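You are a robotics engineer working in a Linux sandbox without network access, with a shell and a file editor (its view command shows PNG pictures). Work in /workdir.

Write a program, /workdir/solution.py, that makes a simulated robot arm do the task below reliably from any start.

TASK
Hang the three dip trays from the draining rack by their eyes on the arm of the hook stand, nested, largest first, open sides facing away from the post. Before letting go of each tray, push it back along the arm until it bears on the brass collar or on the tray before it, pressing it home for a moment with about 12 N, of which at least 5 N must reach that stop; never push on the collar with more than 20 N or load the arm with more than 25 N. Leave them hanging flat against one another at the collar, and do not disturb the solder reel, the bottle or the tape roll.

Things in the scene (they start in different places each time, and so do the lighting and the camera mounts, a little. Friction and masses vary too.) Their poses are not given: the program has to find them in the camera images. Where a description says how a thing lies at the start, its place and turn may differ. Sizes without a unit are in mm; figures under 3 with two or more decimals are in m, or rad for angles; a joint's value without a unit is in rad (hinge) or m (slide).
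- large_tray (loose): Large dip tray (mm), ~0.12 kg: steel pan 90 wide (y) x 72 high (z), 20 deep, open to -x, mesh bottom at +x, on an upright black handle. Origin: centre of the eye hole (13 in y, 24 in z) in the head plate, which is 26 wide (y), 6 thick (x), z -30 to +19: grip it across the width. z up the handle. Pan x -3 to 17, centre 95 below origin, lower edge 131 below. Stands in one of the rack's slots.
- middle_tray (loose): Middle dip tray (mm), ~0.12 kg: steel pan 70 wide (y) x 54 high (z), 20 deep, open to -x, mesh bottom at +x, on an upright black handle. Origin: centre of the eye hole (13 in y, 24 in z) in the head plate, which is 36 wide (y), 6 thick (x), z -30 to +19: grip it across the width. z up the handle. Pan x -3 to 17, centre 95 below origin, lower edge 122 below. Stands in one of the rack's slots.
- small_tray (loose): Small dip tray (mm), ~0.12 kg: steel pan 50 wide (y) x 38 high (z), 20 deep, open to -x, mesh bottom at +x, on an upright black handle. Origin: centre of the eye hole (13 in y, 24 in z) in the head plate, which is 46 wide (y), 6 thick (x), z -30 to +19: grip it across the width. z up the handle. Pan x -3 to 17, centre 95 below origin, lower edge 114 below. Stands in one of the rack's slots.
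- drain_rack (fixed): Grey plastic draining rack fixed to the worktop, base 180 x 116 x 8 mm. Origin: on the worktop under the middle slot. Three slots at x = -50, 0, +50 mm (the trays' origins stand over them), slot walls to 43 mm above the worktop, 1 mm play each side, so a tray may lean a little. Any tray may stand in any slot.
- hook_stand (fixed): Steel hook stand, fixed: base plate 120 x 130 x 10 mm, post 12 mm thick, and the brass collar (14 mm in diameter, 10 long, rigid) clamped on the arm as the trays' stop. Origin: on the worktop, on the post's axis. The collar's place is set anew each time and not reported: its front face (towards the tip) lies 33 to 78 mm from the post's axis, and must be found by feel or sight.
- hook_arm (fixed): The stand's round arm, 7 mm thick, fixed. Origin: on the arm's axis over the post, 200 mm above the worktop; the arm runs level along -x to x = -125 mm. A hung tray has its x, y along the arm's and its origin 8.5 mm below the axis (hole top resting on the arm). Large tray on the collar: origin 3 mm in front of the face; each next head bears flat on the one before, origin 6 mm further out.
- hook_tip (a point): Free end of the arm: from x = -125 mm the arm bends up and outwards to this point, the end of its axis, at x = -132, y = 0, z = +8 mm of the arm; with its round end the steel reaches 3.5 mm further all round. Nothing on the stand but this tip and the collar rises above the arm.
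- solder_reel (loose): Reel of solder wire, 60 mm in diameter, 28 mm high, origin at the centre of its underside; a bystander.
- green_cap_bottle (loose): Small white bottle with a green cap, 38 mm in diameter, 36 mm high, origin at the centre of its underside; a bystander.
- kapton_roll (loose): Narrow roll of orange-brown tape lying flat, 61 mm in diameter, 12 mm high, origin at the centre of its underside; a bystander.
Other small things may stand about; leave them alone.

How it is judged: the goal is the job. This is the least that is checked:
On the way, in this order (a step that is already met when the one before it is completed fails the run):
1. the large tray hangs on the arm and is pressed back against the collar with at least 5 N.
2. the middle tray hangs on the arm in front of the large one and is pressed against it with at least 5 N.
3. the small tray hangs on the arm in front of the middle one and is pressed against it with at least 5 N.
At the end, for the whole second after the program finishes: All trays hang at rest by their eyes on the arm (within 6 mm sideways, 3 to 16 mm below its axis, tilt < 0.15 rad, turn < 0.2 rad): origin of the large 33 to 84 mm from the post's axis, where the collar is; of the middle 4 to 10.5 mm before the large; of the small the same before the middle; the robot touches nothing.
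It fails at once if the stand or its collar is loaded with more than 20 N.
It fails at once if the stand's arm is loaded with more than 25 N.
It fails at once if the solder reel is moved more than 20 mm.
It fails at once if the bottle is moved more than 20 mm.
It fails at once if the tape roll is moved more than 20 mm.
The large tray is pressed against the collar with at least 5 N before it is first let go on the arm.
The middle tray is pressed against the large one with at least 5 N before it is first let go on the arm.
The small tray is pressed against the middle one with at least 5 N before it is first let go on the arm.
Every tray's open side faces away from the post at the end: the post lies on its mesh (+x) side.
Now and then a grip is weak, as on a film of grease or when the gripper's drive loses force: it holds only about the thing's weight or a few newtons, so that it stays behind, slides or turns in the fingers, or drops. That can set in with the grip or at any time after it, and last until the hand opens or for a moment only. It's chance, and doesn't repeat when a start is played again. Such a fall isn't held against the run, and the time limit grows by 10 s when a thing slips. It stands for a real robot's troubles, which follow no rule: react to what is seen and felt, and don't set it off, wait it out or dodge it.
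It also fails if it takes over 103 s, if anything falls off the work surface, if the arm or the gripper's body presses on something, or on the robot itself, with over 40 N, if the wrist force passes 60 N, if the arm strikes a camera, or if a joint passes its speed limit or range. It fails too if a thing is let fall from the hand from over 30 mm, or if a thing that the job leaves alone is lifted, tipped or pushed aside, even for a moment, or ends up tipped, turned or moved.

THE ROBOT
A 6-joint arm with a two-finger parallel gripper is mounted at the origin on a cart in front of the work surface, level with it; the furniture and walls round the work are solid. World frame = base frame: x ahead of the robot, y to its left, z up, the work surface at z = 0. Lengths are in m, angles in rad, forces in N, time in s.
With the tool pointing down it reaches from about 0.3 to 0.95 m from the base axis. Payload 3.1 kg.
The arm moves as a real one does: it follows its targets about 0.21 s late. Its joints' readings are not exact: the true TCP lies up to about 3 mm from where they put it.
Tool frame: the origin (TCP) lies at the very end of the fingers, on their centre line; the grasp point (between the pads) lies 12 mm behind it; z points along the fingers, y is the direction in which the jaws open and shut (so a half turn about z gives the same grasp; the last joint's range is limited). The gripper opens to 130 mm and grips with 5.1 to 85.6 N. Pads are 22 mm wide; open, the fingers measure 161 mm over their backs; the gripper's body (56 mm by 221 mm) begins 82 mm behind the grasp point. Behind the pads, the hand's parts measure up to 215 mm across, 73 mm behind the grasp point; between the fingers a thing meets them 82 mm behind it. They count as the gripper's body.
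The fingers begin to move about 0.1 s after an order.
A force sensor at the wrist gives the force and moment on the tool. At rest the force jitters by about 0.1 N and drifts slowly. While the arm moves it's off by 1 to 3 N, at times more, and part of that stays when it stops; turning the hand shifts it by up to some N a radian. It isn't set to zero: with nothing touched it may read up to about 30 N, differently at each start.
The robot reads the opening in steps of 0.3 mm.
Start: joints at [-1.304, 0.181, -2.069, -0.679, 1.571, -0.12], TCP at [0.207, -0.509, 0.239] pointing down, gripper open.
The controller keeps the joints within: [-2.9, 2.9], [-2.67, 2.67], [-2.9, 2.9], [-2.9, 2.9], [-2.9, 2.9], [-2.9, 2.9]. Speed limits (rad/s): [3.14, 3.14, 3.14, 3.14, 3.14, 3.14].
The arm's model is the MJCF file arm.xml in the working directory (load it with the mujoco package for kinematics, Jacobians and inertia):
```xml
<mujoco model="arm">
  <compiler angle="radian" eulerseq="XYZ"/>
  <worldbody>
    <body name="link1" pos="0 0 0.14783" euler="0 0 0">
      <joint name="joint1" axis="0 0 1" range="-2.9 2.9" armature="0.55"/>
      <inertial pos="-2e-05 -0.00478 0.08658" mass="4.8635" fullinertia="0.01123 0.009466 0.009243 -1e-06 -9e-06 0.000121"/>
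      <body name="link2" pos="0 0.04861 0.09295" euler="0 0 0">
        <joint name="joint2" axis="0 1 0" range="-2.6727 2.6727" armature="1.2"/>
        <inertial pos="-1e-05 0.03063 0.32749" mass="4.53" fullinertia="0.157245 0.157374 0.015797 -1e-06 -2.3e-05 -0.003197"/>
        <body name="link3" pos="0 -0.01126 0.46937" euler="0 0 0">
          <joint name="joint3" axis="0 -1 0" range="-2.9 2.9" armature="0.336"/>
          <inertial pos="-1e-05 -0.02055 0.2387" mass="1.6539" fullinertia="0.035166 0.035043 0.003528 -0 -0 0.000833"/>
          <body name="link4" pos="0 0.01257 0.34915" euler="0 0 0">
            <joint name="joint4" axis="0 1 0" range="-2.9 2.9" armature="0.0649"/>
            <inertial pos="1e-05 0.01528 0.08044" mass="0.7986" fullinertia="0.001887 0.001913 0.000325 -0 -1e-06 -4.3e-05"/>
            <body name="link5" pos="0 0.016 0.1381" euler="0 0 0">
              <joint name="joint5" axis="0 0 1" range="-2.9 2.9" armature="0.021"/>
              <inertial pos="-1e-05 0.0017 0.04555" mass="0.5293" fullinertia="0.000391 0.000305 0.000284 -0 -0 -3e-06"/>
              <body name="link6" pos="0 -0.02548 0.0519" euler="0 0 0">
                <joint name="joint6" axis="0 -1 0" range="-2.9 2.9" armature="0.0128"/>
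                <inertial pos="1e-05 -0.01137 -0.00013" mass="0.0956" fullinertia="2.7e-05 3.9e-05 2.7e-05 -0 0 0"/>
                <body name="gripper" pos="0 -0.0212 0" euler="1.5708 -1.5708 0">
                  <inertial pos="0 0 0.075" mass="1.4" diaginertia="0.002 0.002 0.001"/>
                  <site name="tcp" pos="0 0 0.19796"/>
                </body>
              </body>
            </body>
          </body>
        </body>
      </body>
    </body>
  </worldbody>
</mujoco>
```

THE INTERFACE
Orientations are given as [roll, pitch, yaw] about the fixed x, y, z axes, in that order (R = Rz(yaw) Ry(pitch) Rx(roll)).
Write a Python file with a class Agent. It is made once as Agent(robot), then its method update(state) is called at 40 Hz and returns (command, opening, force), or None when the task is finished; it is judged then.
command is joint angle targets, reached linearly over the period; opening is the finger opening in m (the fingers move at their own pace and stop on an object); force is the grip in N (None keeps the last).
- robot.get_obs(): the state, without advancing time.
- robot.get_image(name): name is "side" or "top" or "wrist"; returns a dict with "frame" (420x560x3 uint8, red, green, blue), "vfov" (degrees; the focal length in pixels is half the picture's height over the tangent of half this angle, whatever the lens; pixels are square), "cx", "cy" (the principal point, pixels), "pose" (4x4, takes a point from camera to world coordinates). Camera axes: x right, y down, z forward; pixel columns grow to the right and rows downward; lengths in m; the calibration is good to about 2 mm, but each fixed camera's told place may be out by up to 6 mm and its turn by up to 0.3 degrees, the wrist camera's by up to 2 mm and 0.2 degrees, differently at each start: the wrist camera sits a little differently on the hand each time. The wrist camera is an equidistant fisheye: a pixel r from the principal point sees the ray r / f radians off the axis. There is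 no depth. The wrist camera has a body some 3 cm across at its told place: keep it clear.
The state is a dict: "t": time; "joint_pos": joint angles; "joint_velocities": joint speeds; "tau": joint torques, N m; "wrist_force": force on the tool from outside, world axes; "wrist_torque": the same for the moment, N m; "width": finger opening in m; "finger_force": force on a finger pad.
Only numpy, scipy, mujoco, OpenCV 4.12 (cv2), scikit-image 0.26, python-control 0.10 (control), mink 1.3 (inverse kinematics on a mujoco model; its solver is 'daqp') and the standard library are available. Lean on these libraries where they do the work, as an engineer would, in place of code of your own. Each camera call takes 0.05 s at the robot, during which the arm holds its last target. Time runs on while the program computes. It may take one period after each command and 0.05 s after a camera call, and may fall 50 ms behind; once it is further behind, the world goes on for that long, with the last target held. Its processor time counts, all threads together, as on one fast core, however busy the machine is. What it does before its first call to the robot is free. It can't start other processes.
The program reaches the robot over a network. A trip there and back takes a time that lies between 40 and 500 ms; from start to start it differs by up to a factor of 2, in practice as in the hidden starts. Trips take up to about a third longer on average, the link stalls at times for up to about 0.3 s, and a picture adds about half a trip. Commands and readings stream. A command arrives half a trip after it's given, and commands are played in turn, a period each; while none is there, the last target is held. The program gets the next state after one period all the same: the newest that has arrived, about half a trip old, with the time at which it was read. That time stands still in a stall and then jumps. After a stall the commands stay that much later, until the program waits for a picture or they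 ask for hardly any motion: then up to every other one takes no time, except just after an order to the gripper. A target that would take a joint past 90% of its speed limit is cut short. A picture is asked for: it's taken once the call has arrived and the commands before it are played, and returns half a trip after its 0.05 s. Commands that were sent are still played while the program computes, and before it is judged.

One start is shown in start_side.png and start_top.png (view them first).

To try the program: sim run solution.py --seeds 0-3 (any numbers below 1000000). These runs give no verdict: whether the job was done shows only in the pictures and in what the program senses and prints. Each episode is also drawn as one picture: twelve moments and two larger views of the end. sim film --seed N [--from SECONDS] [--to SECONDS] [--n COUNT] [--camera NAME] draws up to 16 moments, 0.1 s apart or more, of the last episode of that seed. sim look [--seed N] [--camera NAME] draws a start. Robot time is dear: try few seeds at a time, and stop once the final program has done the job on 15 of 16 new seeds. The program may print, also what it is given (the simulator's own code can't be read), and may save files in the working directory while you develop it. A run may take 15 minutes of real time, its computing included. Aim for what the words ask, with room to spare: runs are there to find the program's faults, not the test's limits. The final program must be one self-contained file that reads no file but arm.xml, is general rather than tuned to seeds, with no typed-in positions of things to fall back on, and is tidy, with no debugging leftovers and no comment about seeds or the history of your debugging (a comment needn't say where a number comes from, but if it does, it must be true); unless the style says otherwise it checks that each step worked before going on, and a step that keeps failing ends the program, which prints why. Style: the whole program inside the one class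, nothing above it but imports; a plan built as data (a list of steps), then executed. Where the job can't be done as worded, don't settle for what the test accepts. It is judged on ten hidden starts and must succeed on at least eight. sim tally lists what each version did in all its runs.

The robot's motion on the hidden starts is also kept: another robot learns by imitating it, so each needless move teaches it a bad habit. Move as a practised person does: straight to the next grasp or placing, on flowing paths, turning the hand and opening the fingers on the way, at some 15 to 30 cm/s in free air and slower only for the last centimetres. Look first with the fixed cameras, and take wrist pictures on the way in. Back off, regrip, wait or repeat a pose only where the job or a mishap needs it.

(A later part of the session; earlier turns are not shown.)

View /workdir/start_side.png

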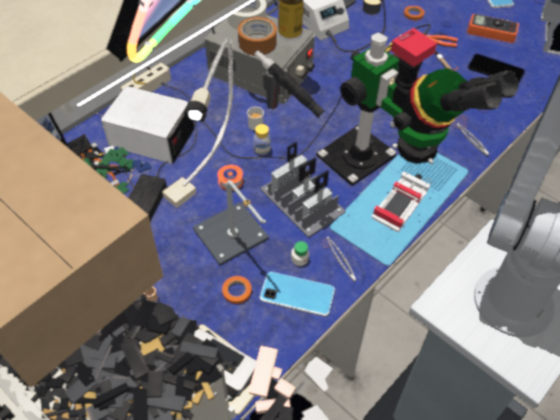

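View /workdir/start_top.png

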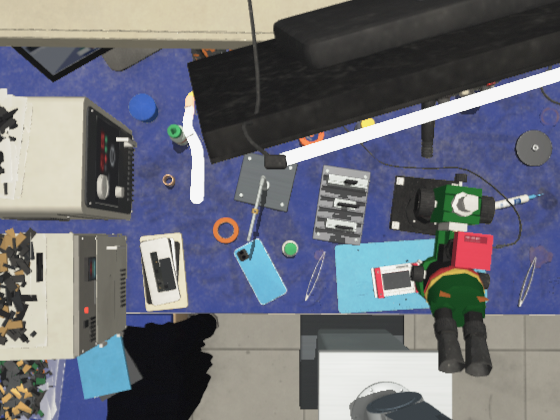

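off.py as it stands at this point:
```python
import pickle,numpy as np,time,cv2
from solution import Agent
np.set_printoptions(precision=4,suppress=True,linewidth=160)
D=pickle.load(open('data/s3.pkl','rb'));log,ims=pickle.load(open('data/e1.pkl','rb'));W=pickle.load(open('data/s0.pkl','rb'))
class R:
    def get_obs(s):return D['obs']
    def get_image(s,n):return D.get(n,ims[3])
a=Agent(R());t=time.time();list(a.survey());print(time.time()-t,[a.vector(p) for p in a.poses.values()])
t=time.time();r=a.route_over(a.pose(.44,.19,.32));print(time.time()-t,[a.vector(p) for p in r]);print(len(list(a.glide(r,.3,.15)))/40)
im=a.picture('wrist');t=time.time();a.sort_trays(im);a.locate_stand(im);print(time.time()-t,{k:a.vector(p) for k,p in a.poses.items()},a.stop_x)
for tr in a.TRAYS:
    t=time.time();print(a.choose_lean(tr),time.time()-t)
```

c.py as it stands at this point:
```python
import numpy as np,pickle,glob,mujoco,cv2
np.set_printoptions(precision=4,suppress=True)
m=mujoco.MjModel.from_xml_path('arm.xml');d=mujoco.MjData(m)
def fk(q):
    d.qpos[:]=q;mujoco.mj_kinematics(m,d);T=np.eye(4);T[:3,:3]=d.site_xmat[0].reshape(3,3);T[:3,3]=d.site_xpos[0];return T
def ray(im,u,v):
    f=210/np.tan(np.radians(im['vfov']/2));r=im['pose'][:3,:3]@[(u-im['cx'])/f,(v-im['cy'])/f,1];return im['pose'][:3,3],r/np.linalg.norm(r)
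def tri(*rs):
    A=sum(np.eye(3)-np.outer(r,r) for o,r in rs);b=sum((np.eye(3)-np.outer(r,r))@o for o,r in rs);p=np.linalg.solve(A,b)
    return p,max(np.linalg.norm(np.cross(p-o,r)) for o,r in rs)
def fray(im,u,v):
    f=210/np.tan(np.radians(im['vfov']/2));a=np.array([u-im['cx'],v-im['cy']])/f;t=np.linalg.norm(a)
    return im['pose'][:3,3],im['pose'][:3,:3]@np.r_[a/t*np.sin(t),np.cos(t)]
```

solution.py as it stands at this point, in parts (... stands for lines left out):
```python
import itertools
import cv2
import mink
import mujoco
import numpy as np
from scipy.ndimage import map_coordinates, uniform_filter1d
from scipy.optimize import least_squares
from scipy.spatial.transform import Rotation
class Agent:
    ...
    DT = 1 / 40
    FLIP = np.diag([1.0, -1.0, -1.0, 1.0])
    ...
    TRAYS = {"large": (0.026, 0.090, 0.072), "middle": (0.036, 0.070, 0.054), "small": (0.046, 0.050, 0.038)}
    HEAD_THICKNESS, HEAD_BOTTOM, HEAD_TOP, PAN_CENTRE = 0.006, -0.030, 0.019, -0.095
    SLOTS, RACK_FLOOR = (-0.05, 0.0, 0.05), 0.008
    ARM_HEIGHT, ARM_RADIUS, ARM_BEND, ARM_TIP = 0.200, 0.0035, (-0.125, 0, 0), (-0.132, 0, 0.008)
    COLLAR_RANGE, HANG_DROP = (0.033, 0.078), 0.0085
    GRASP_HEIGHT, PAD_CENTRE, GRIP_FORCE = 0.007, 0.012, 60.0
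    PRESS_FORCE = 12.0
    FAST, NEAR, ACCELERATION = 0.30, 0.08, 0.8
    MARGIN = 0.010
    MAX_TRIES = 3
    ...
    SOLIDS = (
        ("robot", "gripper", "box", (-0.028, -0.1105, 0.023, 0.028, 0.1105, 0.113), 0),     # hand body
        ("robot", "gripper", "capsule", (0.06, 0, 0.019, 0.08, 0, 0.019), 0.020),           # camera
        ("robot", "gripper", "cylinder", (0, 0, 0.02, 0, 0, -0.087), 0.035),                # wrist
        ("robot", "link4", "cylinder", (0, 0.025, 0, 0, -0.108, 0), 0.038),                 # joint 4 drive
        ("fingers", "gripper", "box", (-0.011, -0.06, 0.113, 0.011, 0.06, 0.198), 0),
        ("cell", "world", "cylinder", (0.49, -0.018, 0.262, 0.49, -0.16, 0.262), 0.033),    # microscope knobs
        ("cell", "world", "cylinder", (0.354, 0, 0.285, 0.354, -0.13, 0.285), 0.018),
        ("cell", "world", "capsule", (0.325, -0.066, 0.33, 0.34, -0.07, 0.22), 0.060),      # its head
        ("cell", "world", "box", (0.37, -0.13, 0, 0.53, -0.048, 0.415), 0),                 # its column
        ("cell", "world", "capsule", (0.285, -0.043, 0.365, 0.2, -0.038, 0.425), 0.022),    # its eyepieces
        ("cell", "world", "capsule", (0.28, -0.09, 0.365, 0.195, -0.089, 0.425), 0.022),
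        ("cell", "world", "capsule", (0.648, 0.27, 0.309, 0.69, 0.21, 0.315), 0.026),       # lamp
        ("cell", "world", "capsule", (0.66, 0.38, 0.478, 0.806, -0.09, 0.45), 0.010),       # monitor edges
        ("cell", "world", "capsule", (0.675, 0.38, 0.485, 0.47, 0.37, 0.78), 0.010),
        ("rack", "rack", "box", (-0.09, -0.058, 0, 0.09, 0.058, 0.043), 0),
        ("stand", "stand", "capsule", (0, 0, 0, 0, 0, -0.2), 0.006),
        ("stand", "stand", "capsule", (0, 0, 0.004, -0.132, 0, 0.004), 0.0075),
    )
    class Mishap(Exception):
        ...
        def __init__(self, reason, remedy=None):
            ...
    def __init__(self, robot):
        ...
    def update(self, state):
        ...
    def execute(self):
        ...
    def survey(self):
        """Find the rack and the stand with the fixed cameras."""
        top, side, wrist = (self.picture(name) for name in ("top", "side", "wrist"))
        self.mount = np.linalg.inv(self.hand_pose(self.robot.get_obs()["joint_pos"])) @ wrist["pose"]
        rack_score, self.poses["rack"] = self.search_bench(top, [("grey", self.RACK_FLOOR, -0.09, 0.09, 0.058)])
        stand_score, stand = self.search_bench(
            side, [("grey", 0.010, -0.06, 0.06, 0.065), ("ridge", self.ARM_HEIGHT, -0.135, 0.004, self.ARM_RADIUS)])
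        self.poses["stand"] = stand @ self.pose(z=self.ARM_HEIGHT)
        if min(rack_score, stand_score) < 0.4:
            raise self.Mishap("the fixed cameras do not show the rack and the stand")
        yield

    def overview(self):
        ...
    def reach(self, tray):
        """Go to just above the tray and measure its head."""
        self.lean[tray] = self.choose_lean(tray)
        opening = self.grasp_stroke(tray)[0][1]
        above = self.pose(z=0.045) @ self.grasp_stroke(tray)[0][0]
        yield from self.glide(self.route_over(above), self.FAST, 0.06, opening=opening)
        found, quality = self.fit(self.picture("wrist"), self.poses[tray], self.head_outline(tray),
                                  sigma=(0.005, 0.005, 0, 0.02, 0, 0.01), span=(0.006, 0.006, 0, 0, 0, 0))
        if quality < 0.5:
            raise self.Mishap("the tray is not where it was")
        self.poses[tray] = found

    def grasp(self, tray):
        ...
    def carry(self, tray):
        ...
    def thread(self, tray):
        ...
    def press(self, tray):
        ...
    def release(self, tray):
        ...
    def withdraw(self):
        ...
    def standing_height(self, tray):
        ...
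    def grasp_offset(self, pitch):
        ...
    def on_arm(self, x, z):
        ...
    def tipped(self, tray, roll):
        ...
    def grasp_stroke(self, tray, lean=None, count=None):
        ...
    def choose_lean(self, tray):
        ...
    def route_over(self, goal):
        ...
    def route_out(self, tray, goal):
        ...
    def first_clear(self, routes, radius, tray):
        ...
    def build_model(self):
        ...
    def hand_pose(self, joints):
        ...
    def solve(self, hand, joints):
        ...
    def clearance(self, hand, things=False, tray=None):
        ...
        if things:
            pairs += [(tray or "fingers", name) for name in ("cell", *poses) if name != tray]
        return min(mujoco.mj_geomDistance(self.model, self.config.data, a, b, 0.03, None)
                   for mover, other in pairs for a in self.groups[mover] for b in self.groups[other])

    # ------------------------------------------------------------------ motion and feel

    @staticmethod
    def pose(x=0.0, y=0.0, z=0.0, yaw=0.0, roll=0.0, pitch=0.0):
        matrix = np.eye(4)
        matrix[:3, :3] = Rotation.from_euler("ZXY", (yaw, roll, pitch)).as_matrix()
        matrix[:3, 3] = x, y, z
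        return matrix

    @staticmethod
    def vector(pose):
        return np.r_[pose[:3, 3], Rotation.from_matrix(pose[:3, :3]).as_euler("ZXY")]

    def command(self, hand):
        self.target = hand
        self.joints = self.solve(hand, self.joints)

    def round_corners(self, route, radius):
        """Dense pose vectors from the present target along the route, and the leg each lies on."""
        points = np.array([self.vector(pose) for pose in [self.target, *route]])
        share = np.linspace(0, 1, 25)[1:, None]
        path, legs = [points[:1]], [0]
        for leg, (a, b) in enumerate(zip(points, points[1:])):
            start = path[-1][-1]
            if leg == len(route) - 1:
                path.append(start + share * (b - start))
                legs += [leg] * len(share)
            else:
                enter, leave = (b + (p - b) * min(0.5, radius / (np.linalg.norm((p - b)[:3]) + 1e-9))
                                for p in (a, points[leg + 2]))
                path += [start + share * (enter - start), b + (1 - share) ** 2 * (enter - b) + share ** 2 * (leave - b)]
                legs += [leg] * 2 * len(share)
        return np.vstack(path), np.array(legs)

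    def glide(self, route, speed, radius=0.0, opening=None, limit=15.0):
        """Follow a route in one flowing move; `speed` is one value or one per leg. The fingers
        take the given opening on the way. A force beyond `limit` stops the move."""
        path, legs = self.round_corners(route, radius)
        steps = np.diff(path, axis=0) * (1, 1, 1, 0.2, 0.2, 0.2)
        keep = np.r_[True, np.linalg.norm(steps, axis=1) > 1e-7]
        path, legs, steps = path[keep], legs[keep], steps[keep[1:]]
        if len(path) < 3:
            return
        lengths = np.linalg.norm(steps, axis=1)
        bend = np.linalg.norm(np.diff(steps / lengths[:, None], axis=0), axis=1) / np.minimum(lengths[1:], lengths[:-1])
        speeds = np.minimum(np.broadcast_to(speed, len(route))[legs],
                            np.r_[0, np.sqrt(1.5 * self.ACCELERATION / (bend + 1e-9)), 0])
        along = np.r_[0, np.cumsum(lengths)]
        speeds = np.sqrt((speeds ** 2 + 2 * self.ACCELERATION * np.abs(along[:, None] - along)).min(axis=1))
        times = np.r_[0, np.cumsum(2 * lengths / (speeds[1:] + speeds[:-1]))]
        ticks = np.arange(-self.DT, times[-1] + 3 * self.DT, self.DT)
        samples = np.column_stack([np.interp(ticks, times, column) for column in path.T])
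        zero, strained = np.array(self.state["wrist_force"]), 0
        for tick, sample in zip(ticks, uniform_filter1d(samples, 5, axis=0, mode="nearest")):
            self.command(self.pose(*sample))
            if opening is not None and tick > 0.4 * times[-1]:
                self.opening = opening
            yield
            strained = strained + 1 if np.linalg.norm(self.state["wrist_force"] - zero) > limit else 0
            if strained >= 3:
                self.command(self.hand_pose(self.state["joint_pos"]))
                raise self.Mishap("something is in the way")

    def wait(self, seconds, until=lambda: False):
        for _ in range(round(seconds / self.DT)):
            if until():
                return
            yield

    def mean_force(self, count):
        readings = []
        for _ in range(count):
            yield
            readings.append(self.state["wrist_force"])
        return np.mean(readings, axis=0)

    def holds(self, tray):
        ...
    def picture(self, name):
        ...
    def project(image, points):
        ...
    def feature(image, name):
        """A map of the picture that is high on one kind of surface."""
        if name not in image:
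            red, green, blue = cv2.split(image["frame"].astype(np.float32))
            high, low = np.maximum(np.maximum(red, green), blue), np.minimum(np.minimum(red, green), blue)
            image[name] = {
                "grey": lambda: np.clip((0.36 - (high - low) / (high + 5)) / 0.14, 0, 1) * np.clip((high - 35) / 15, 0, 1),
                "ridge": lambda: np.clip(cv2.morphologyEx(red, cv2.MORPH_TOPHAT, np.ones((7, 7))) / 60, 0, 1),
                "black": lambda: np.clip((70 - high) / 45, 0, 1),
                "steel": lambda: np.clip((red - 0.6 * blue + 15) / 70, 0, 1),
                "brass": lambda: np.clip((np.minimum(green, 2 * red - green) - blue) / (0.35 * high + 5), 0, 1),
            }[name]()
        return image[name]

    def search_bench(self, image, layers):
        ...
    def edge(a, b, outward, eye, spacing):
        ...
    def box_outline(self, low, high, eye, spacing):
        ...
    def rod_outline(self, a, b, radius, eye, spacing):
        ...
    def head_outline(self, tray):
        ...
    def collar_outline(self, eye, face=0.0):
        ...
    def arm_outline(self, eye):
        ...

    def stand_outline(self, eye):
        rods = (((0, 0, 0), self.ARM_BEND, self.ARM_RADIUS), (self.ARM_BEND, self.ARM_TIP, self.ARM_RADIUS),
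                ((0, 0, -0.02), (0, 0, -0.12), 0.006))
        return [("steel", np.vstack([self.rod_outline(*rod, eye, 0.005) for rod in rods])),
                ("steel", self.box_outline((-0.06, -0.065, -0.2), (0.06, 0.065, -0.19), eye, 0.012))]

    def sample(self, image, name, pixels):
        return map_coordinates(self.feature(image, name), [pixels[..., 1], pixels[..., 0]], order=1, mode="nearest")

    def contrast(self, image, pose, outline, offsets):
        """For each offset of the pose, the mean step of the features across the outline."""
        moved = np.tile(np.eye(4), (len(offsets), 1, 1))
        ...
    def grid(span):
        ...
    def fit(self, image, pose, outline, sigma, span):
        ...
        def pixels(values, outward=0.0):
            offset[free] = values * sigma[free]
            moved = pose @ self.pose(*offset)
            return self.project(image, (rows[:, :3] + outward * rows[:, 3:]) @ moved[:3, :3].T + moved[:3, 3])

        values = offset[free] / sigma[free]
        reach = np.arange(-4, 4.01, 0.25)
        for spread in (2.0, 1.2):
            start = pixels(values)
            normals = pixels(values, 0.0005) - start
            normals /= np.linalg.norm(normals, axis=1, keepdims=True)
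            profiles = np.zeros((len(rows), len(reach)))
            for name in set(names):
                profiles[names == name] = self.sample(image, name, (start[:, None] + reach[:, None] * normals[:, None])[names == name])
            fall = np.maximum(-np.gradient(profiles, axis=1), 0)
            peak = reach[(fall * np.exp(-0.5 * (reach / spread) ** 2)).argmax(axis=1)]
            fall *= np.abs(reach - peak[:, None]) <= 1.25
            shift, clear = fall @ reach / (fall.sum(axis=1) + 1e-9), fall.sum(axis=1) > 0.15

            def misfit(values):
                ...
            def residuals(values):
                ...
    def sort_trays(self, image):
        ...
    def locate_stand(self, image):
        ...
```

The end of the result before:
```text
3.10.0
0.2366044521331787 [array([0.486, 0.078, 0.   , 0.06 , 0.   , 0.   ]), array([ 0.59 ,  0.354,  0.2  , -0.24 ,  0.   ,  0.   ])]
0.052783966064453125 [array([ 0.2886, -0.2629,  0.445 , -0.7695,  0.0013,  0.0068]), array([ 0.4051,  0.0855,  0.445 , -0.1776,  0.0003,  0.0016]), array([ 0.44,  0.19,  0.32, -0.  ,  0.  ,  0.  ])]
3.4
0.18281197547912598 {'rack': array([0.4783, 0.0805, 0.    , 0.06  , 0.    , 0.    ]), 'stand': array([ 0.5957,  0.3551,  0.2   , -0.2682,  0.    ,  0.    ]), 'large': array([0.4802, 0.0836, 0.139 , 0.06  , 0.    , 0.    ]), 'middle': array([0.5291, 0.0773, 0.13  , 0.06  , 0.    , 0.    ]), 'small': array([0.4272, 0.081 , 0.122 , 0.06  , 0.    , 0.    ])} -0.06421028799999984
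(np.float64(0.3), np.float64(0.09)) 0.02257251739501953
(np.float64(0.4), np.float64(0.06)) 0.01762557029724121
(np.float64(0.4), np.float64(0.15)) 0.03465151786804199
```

```bash
cd /workdir; cat > vis.py <<'E'
import numpy as np,cv2
from solution import Agent
def overlay(im,items,pad=25,size=600):
    uv=[Agent.project(im,np.vstack([r for _,r in parts])[:,:3]@P[:3,:3].T+P[:3,3]) for P,parts in items];al=np.vstack(uv)
    c=(al.min(0)+al.max(0))/2;h=np.ptp(al,axis=0).max()/2+pad;s=size/2/h
    M=np.array([[s,0,size/2-s*c[0]],[0,s,size/2-s*c[1]]]);I=cv2.warpAffine(im['frame'][...,::-1],M,(size,size),flags=cv2.INTER_CUBIC)
    I=(255*(I/255.)**.7).astype(np.uint8)
    for u in al: cv2.circle(I,tuple((16*(M@[*u,1])).astype(int)),20,(0,0,255),-1,cv2.LINE_AA,4)
    return I
def sheet(L,n,name='a.png'):
    L=list(L);L+=[L[0]*0]*(-len(L)%n);cv2.imwrite(name,np.vstack([np.hstack(L[i:i+n]) for i in range(0,len(L),n)]))
E
cat >> off.py <<'E'
from vis import *
eye=lambda P:(np.linalg.inv(P)@im['pose'])[:3,3]
S=a.poses['stand']
sheet([overlay(im,[(a.poses[t],a.head_outline(t)(eye(a.poses[t]))) for t in a.TRAYS],size=800),overlay(im,[(S,a.stand_outline(eye(S))+a.collar_outline(eye(S),a.stop_x+.003))],size=800)],2)
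E
python off.py >/dev/null
```

View /workdir/a.png

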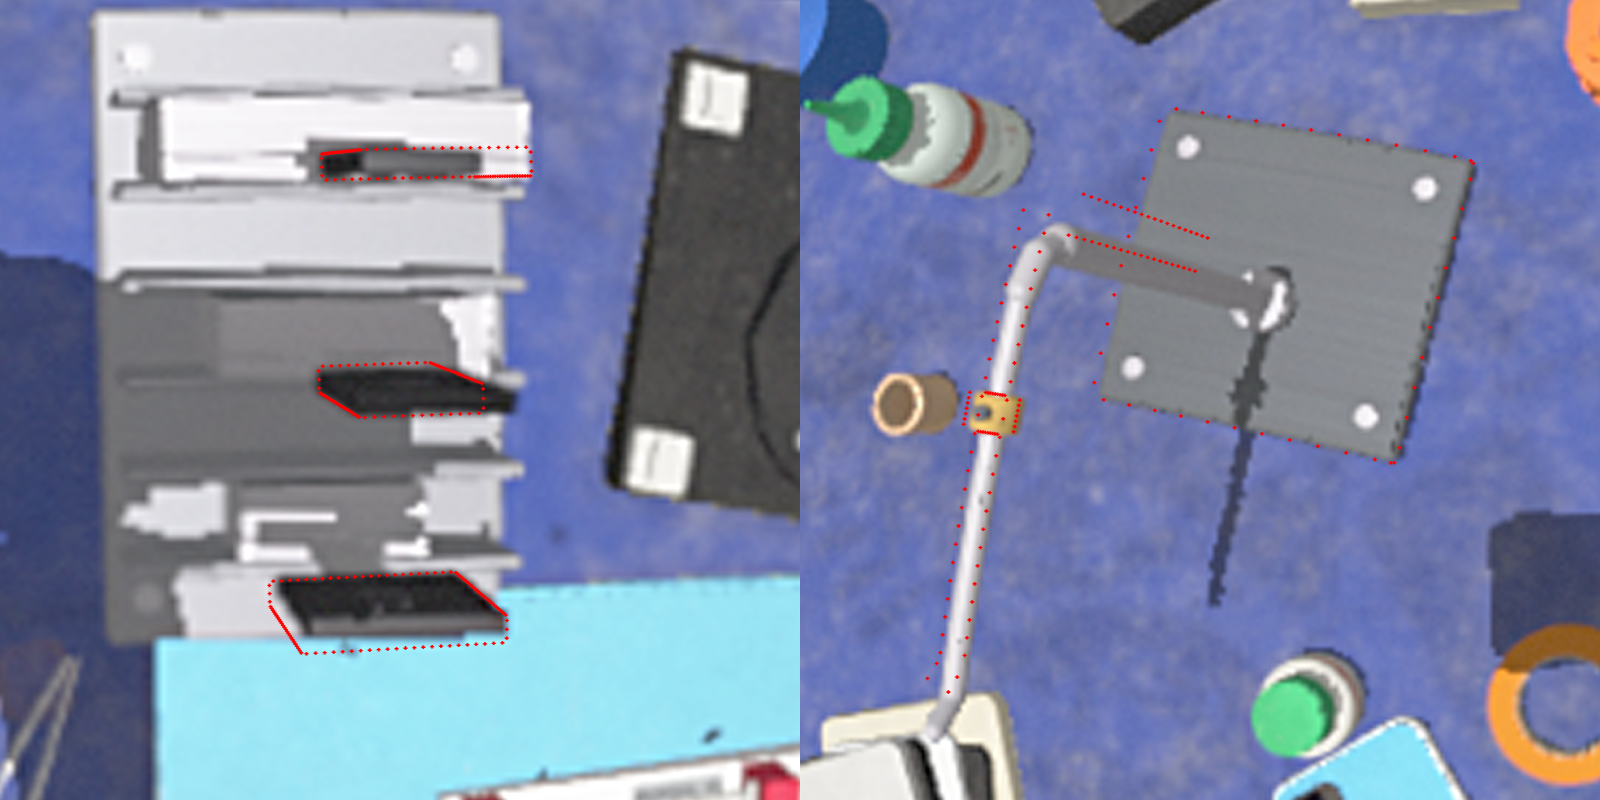

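```bash
cd /workdir; python - <<'E'
from c import *
log,ims=pickle.load(open('data/e1.pkl','rb'));log,im2=pickle.load(open('data/e2.pkl','rb'))
def crop(im,x,y,w,h,s): return cv2.resize((255*(im['frame'][y:y+h,x:x+w,::-1]/255)**.7).astype(np.uint8),None,fx=s,fy=s,interpolation=cv2.INTER_CUBIC)
cv2.imwrite('a.png',np.hstack([crop(ims[3],80,25,150,180,5),crop(ims[8],130,20,120,225,4),crop(im2[3],230,140,130,180,5)]))
E
```

View /workdir/a.png

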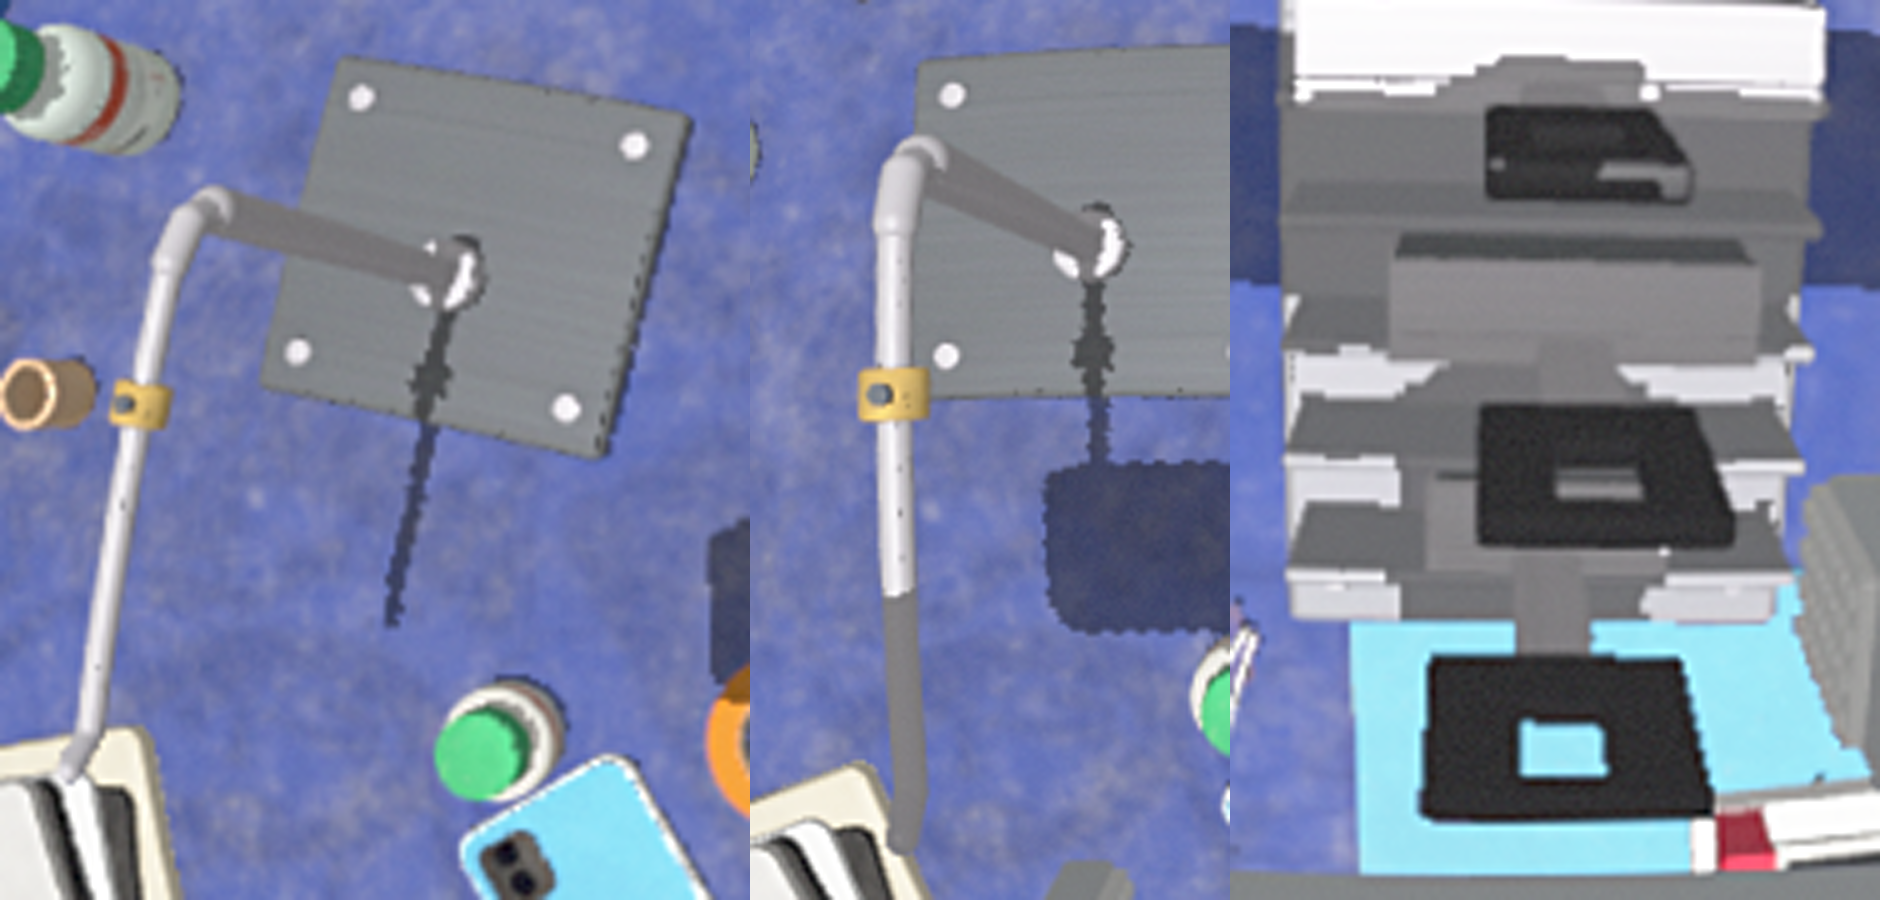

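```bash
cd /workdir; python - <<'E'
from c import *
log,ims=pickle.load(open('data/e1.pkl','rb'));log,im2=pickle.load(open('data/e2.pkl','rb'))
A=lambda u,v:fray(ims[3],u/5+80-.4,v/5+25-.4);B=lambda u,v:fray(ims[8],(u-750)/4+130-.375,v/4+20-.375);C=lambda u,v:fray(ims[9],(u-640)/3+210-.33,v/3-.33)
P={'s_fl':tri(A(361,97),B(953,95),C(729,25)),'s_nl':tri(A(298,351),B(946,356),C(721,249)),'s_fr':tri(A(634,144),C(991,32)),'s_nr':tri(A(566,408),C(987,256)),'post':tri(A(447,275),B(1091,243)),'setscrew':tri(A(124,404),B(880,395),C(853,203)),'tip':tri(A(68,772),B(904,838),C(843,669))}
for k,v in P.items():print(k,*v)
o=P['post'][0];y=np.arctan2(*(P['setscrew'][0]-P['tip'][0])[[1,0]]);print(y);R=np.array([[np.cos(y),np.sin(y),0],[-np.sin(y),np.cos(y),0],[0,0,1]])
for k,v in P.items():print(k,R@(v[0]-o*[1,1,0]))
A=lambda u,v:fray(im2[3],(u-1230)/5+230-.4,v/5+140-.4);B=lambda u,v:fray(ims[7],u/4+270-.375,v/4+60-.375)
print('small bl',tri(A(1428,656),B(254,592)),'br',tri(A(1683,658),B(428,588)),'\ntl',tri(A(1421,820),B(287,674)),'tr',tri(A(1713,817),B(487,665)))
print('mid bl',tri(A(1480,404),B(292,395)),'\ntl',tri(A(1478,547),B(337,449)),'tr',tri(A(1737,547),B(502,445)))
E
```

```text
s_fl [0.6502 0.3887 0.0127] 0.0016961891329389407
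s_nl [0.5634 0.4122 0.0137] 0.0016779876649695186
s_fr [0.6242 0.2926 0.0127] 0.0016097519783433653
s_nr [0.5372 0.316  0.0136] 0.0015038895752573585
post [0.5842 0.3532 0.0243] 0.0006356308468027552
setscrew [0.5394 0.3666 0.2098] 0.0015046707243185457
tip [0.4577 0.3878 0.2127] 0.0008779404624216573
-0.2545237565334757
s_fl [0.055  0.051  0.0127]
s_nl [-0.035   0.0519  0.0137]
s_fr [ 0.054  -0.0486  0.0127]
s_nr [-0.0361 -0.0478  0.0136]
post [0.     0.     0.0243]
setscrew [-0.0467  0.0017  0.2098]
tip [-0.1311  0.0017  0.2127]
small bl (array([0.4319, 0.1026, 0.0964]), np.float64(0.0005092023061778088)) br (array([0.4315, 0.0567, 0.092 ]), np.float64(0.00025623137741245767)) 
tl (array([0.427 , 0.1021, 0.1422]), np.float64(0.0003279659851987644)) tr (array([0.4278, 0.0566, 0.1401]), np.float64(0.00047556469781960846))
mid bl (array([0.4807, 0.0958, 0.0997]), np.float64(0.00039747130492717107)) 
tl (array([0.4766, 0.0957, 0.1491]), np.float64(0.0003286803244448614)) tr (array([0.4775, 0.0598, 0.147 ]), np.float64(3.492218396819432e-05))
```

```bash
cd /workdir; python - <<'E'
s=open('solution.py').read()
def rep(a,b):
    global s
    assert s.count(a)==1,(s.count(a),a);s=s.replace(a,b)
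rep('("grey", 0.010, -0.06, 0.06, 0.065), ("ridge", self.ARM_HEIGHT, -0.135, 0.004,','("grey", 0.010, -0.05, 0.07, 0.065), ("ridge", self.ARM_HEIGHT, -0.135, 0.0,')
a=s.index('    @staticmethod\n    def edge(');b=s.index('    def sample(')
s=s[:a]+'''    @staticmethod
    def edge(a, b, outward, eye, count=8):
        """Rows (point, normal) along an edge; the normals are square to the line of sight."""
        a, b = np.asarray(a, float), np.asarray(b, float)
        points = a + np.linspace(0.12, 0.88, count)[:, None] * (b - a)
        normal = np.cross(b - a, eye - a)
        normal *= np.copysign(1 / np.linalg.norm(normal), normal @ outward)
        return np.hstack([points, np.tile(normal, (count, 1))])

    def box_outline(self, low, high, eye):
        ends, rows = np.array([low, high], float), []
        for axis, i, j in itertools.product(range(3), (0, 1), (0, 1)):
            p, q = (axis + 1) % 3, (axis + 2) % 3
            corners, outward = ends.copy(), np.zeros(3)
            corners[:, p], corners[:, q] = ends[i, p], ends[j, q]
            outward[[p, q]] = 2 * i - 1, 2 * j - 1
            facing = (eye - corners[0]) * outward
            seen_length = np.linalg.norm(np.cross(corners[1] - corners[0], eye)) / np.linalg.norm(eye)
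            if facing[p] * facing[q] < 0 and seen_length > 0.002:
                rows.append(self.edge(*corners, outward, eye, int(np.clip(seen_length / 0.001, 4, 10))))
        return np.vstack(rows)

    def rod_outline(self, a, b, radius, eye, count):
        normal = np.cross(np.subtract(b, a), eye - a)
        normal *= radius / np.linalg.norm(normal)
        return np.vstack([self.edge(a + side, b + side, side, eye, count) for side in (normal, -normal)])

    def head_outline(self, tray):
        half, thick = self.TRAYS[tray][0] / 2, self.HEAD_THICKNESS / 2

        def outline(eye):
            rows = [self.box_outline((-thick, -half, self.HEAD_BOTTOM), (thick, half, self.HEAD_TOP), eye)]
            if abs(eye[0]) > 0.33 * abs(eye[2]):    # the camera sees through the eye
                x = np.copysign(thick, eye[0] * eye[2])
                rows += [self.edge((side * x, -0.004, side * 0.012), (side * x, 0.004, side * 0.012), (0, 0, -side), eye, 6)
                         for side in (1, -1)]
            return [("black", np.vstack(rows))]
        return outline

    def collar_outline(self, eye, face=0.0):
        across = np.cross((1, 0, 0), eye)
        across /= np.linalg.norm(across)
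        up = np.cross(across, (1, 0, 0))
        rows = [self.rod_outline((face, 0, 0), (face + 0.01, 0, 0), 0.007, eye, 6)]
        for x, sign, side in itertools.product((face,), (-1, 1), (-1, 1)):
            x += 0.01 * (sign > 0)
            rim = (x, 0, 0) + up * 0.0048 * np.sign(sign * (x - eye[0]))
            rows.append(self.edge(rim + across * side * 0.004, rim + across * side * 0.006, (sign, 0, 0), eye, 3))
        return [("brass", np.vstack(rows))]

    def arm_outline(self, eye):
        """The free length of the arm and the collar."""
        face = self.stop_x + self.HEAD_THICKNESS / 2
        return [("steel", self.rod_outline((face, 0, 0), self.ARM_BEND, self.ARM_RADIUS, eye, 20)),
                *self.collar_outline(eye, face)]

    def stand_outline(self, eye):
        rods = (((0, 0, 0), self.ARM_BEND, self.ARM_RADIUS, eye, 20), (self.ARM_BEND, self.ARM_TIP, self.ARM_RADIUS, eye, 4),
                ((0, 0, -0.02), (0, 0, -0.1), 0.006, eye, 10))
        return [("steel", np.vstack([self.rod_outline(*rod) for rod in rods])),
                ("steel", self.box_outline((-0.05, -0.065, -0.2), (0.07, 0.065, -0.19), eye))]

'''+s[b:]
rep('''"black": lambda: np.clip((70 - high) / 45, 0, 1),''','''"black": lambda: np.clip(np.log(130 / (high + 5)) / np.log(6), 0, 1),
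                "dark": lambda: 1 - high / 255,''')
rep('''            profiles = np.zeros((len(rows), len(reach)))
            for name in set(names):
                profiles[names == name] = self.sample(image, name, (start[:, None] + reach[:, None] * normals[:, None])[names == name])
            fall = np.maximum(-np.gradient(profiles, axis=1), 0)
            peak = reach[(fall * np.exp(-0.5 * (reach / spread) ** 2)).argmax(axis=1)]
            fall *= np.abs(reach - peak[:, None]) <= 1.25
            shift, clear = fall @ reach / (fall.sum(axis=1) + 1e-9), fall.sum(axis=1) > 0.15
''','''            lines = start[:, None] + reach[:, None] * normals[:, None]
            fall, linear = np.zeros((2, len(rows), len(reach)))
            for name in set(names):
                for slope, kind in ((fall, name), (linear, name.replace("black", "dark"))):
                    slope[names == name] = np.maximum(-np.gradient(self.sample(image, kind, lines[names == name]), axis=1), 0)
            peak = reach[(fall * np.exp(-0.5 * (reach / spread) ** 2)).argmax(axis=1)]
            near = np.abs(reach - peak[:, None]) <= 1.5
            shift = (linear * near) @ reach / ((linear * near).sum(axis=1) + 1e-9)
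            clear = (fall * near).sum(axis=1) > 0.12
''')
rep('sigma=(0.005, 0.005, 0, 0.02, 0, 0.01), span=(0.006, 0.006, 0, 0, 0, 0))','sigma=(0.005, 0.005, 0, 0.02, 0, 0.04), span=(0.006, 0.006, 0, 0, 0, 0.05))')
open('solution.py','w').write(s)
E
python off.py
cat > off2.py <<'E'
import pickle,numpy as np,itertools,cv2
from solution import Agent
np.set_printoptions(precision=2,suppress=True,linewidth=160)
log,ims=pickle.load(open('data/e1.pkl','rb'))
for sd in range(12):
    D=pickle.load(open(f'data/s{sd}.pkl','rb'))
    class R:
        def get_obs(s):return D['obs']
        def get_image(s,n):return D.get(n,ims[3])
    a=Agent(R());list(a.survey());out=[]
    for n in('side','top'):
        im=a.picture(n);offsets=a.grid((.021,.021,0,0,0,0));side=29
        sc={(t,sl):cv2.dilate(a.contrast(im,a.poses['rack']@a.pose(x=sl,z=a.standing_height(t)),a.head_outline(t),offsets).reshape(side,side),np.ones((5,7))) for t in a.TRAYS for sl in a.SLOTS}
        tot={o:sum(sc[k] for k in zip(a.TRAYS,o)).max() for o in itertools.permutations(a.SLOTS)};o=sorted(tot,key=tot.get)[::-1]
        out+=[n,o[0],round(tot[o[0]],2),round(tot[o[1]],2)]
    print(sd,*out)
E
python off2.py
```

View /workdir/a.png

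```text
0.21183991432189941 [array([0.486, 0.078, 0.   , 0.06 , 0.   , 0.   ]), array([ 0.582,  0.358,  0.2  , -0.24 ,  0.   ,  0.   ])]
0.048087358474731445 [array([ 0.2886, -0.2629,  0.445 , -0.7695,  0.0013,  0.0068]), array([ 0.4051,  0.0855,  0.445 , -0.1776,  0.0003,  0.0016]), array([ 0.44,  0.19,  0.32, -0.  ,  0.  ,  0.  ])]
3.4
0.1352062225341797 {'rack': array([0.4768, 0.0805, 0.    , 0.06  , 0.    , 0.    ]), 'stand': array([ 0.5867,  0.3584,  0.2   , -0.2722,  0.    ,  0.    ]), 'large': array([0.5285, 0.0849, 0.139 , 0.06  , 0.    , 0.    ]), 'middle': array([0.479 , 0.0779, 0.13  , 0.06  , 0.    , 0.    ]), 'small': array([0.4285, 0.0793, 0.122 , 0.06  , 0.    , 0.    ])} -0.05477233324508457
(np.float64(0.4), np.float64(0.03)) 0.015345096588134766
(np.float64(0.3), np.float64(0.12)) 0.02379894256591797
(np.float64(0.4), np.float64(0.15)) 0.028907299041748047
0 side (0.0, -0.05, 0.05) 1.51 1.23 top (0.0, -0.05, 0.05) 1.62 1.53
1 side (-0.05, 0.05, 0.0) 1.48 1.42 top (-0.05, 0.05, 0.0) 1.05 0.99
2 side (0.0, 0.05, -0.05) 1.55 1.26 top (0.0, 0.05, -0.05) 1.52 1.42
3 side (0.05, 0.0, -0.05) 1.12 1.01 top (0.05, 0.0, -0.05) 0.85 0.81
4 side (0.0, 0.05, -0.05) 0.94 0.88 top (0.0, 0.05, -0.05) 0.82 0.81
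5 side (0.0, -0.05, 0.05) 1.6 1.44 top (0.0, -0.05, 0.05) 1.15 1.1
6 side (0.0, 0.05, -0.05) 1.58 1.31 top (0.0, 0.05, -0.05) 0.71 0.62
7 side (-0.05, 0.05, 0.0) 0.28 0.25 top (-0.05, 0.0, 0.05) 0.46 0.43
8 side (0.0, 0.05, -0.05) 0.89 0.85 top (0.0, 0.05, -0.05) 0.92 0.92
9 side (-0.05, 0.0, 0.05) 0.99 0.93 top (-0.05, 0.0, 0.05) 1.19 1.18
10 side (0.0, 0.05, -0.05) 0.85 0.7 top (0.0, 0.05, -0.05) 0.92 0.82
11 side (0.0, 0.05, -0.05) 1.01 0.85 top (0.0, 0.05, -0.05) 1.52 1.33
```

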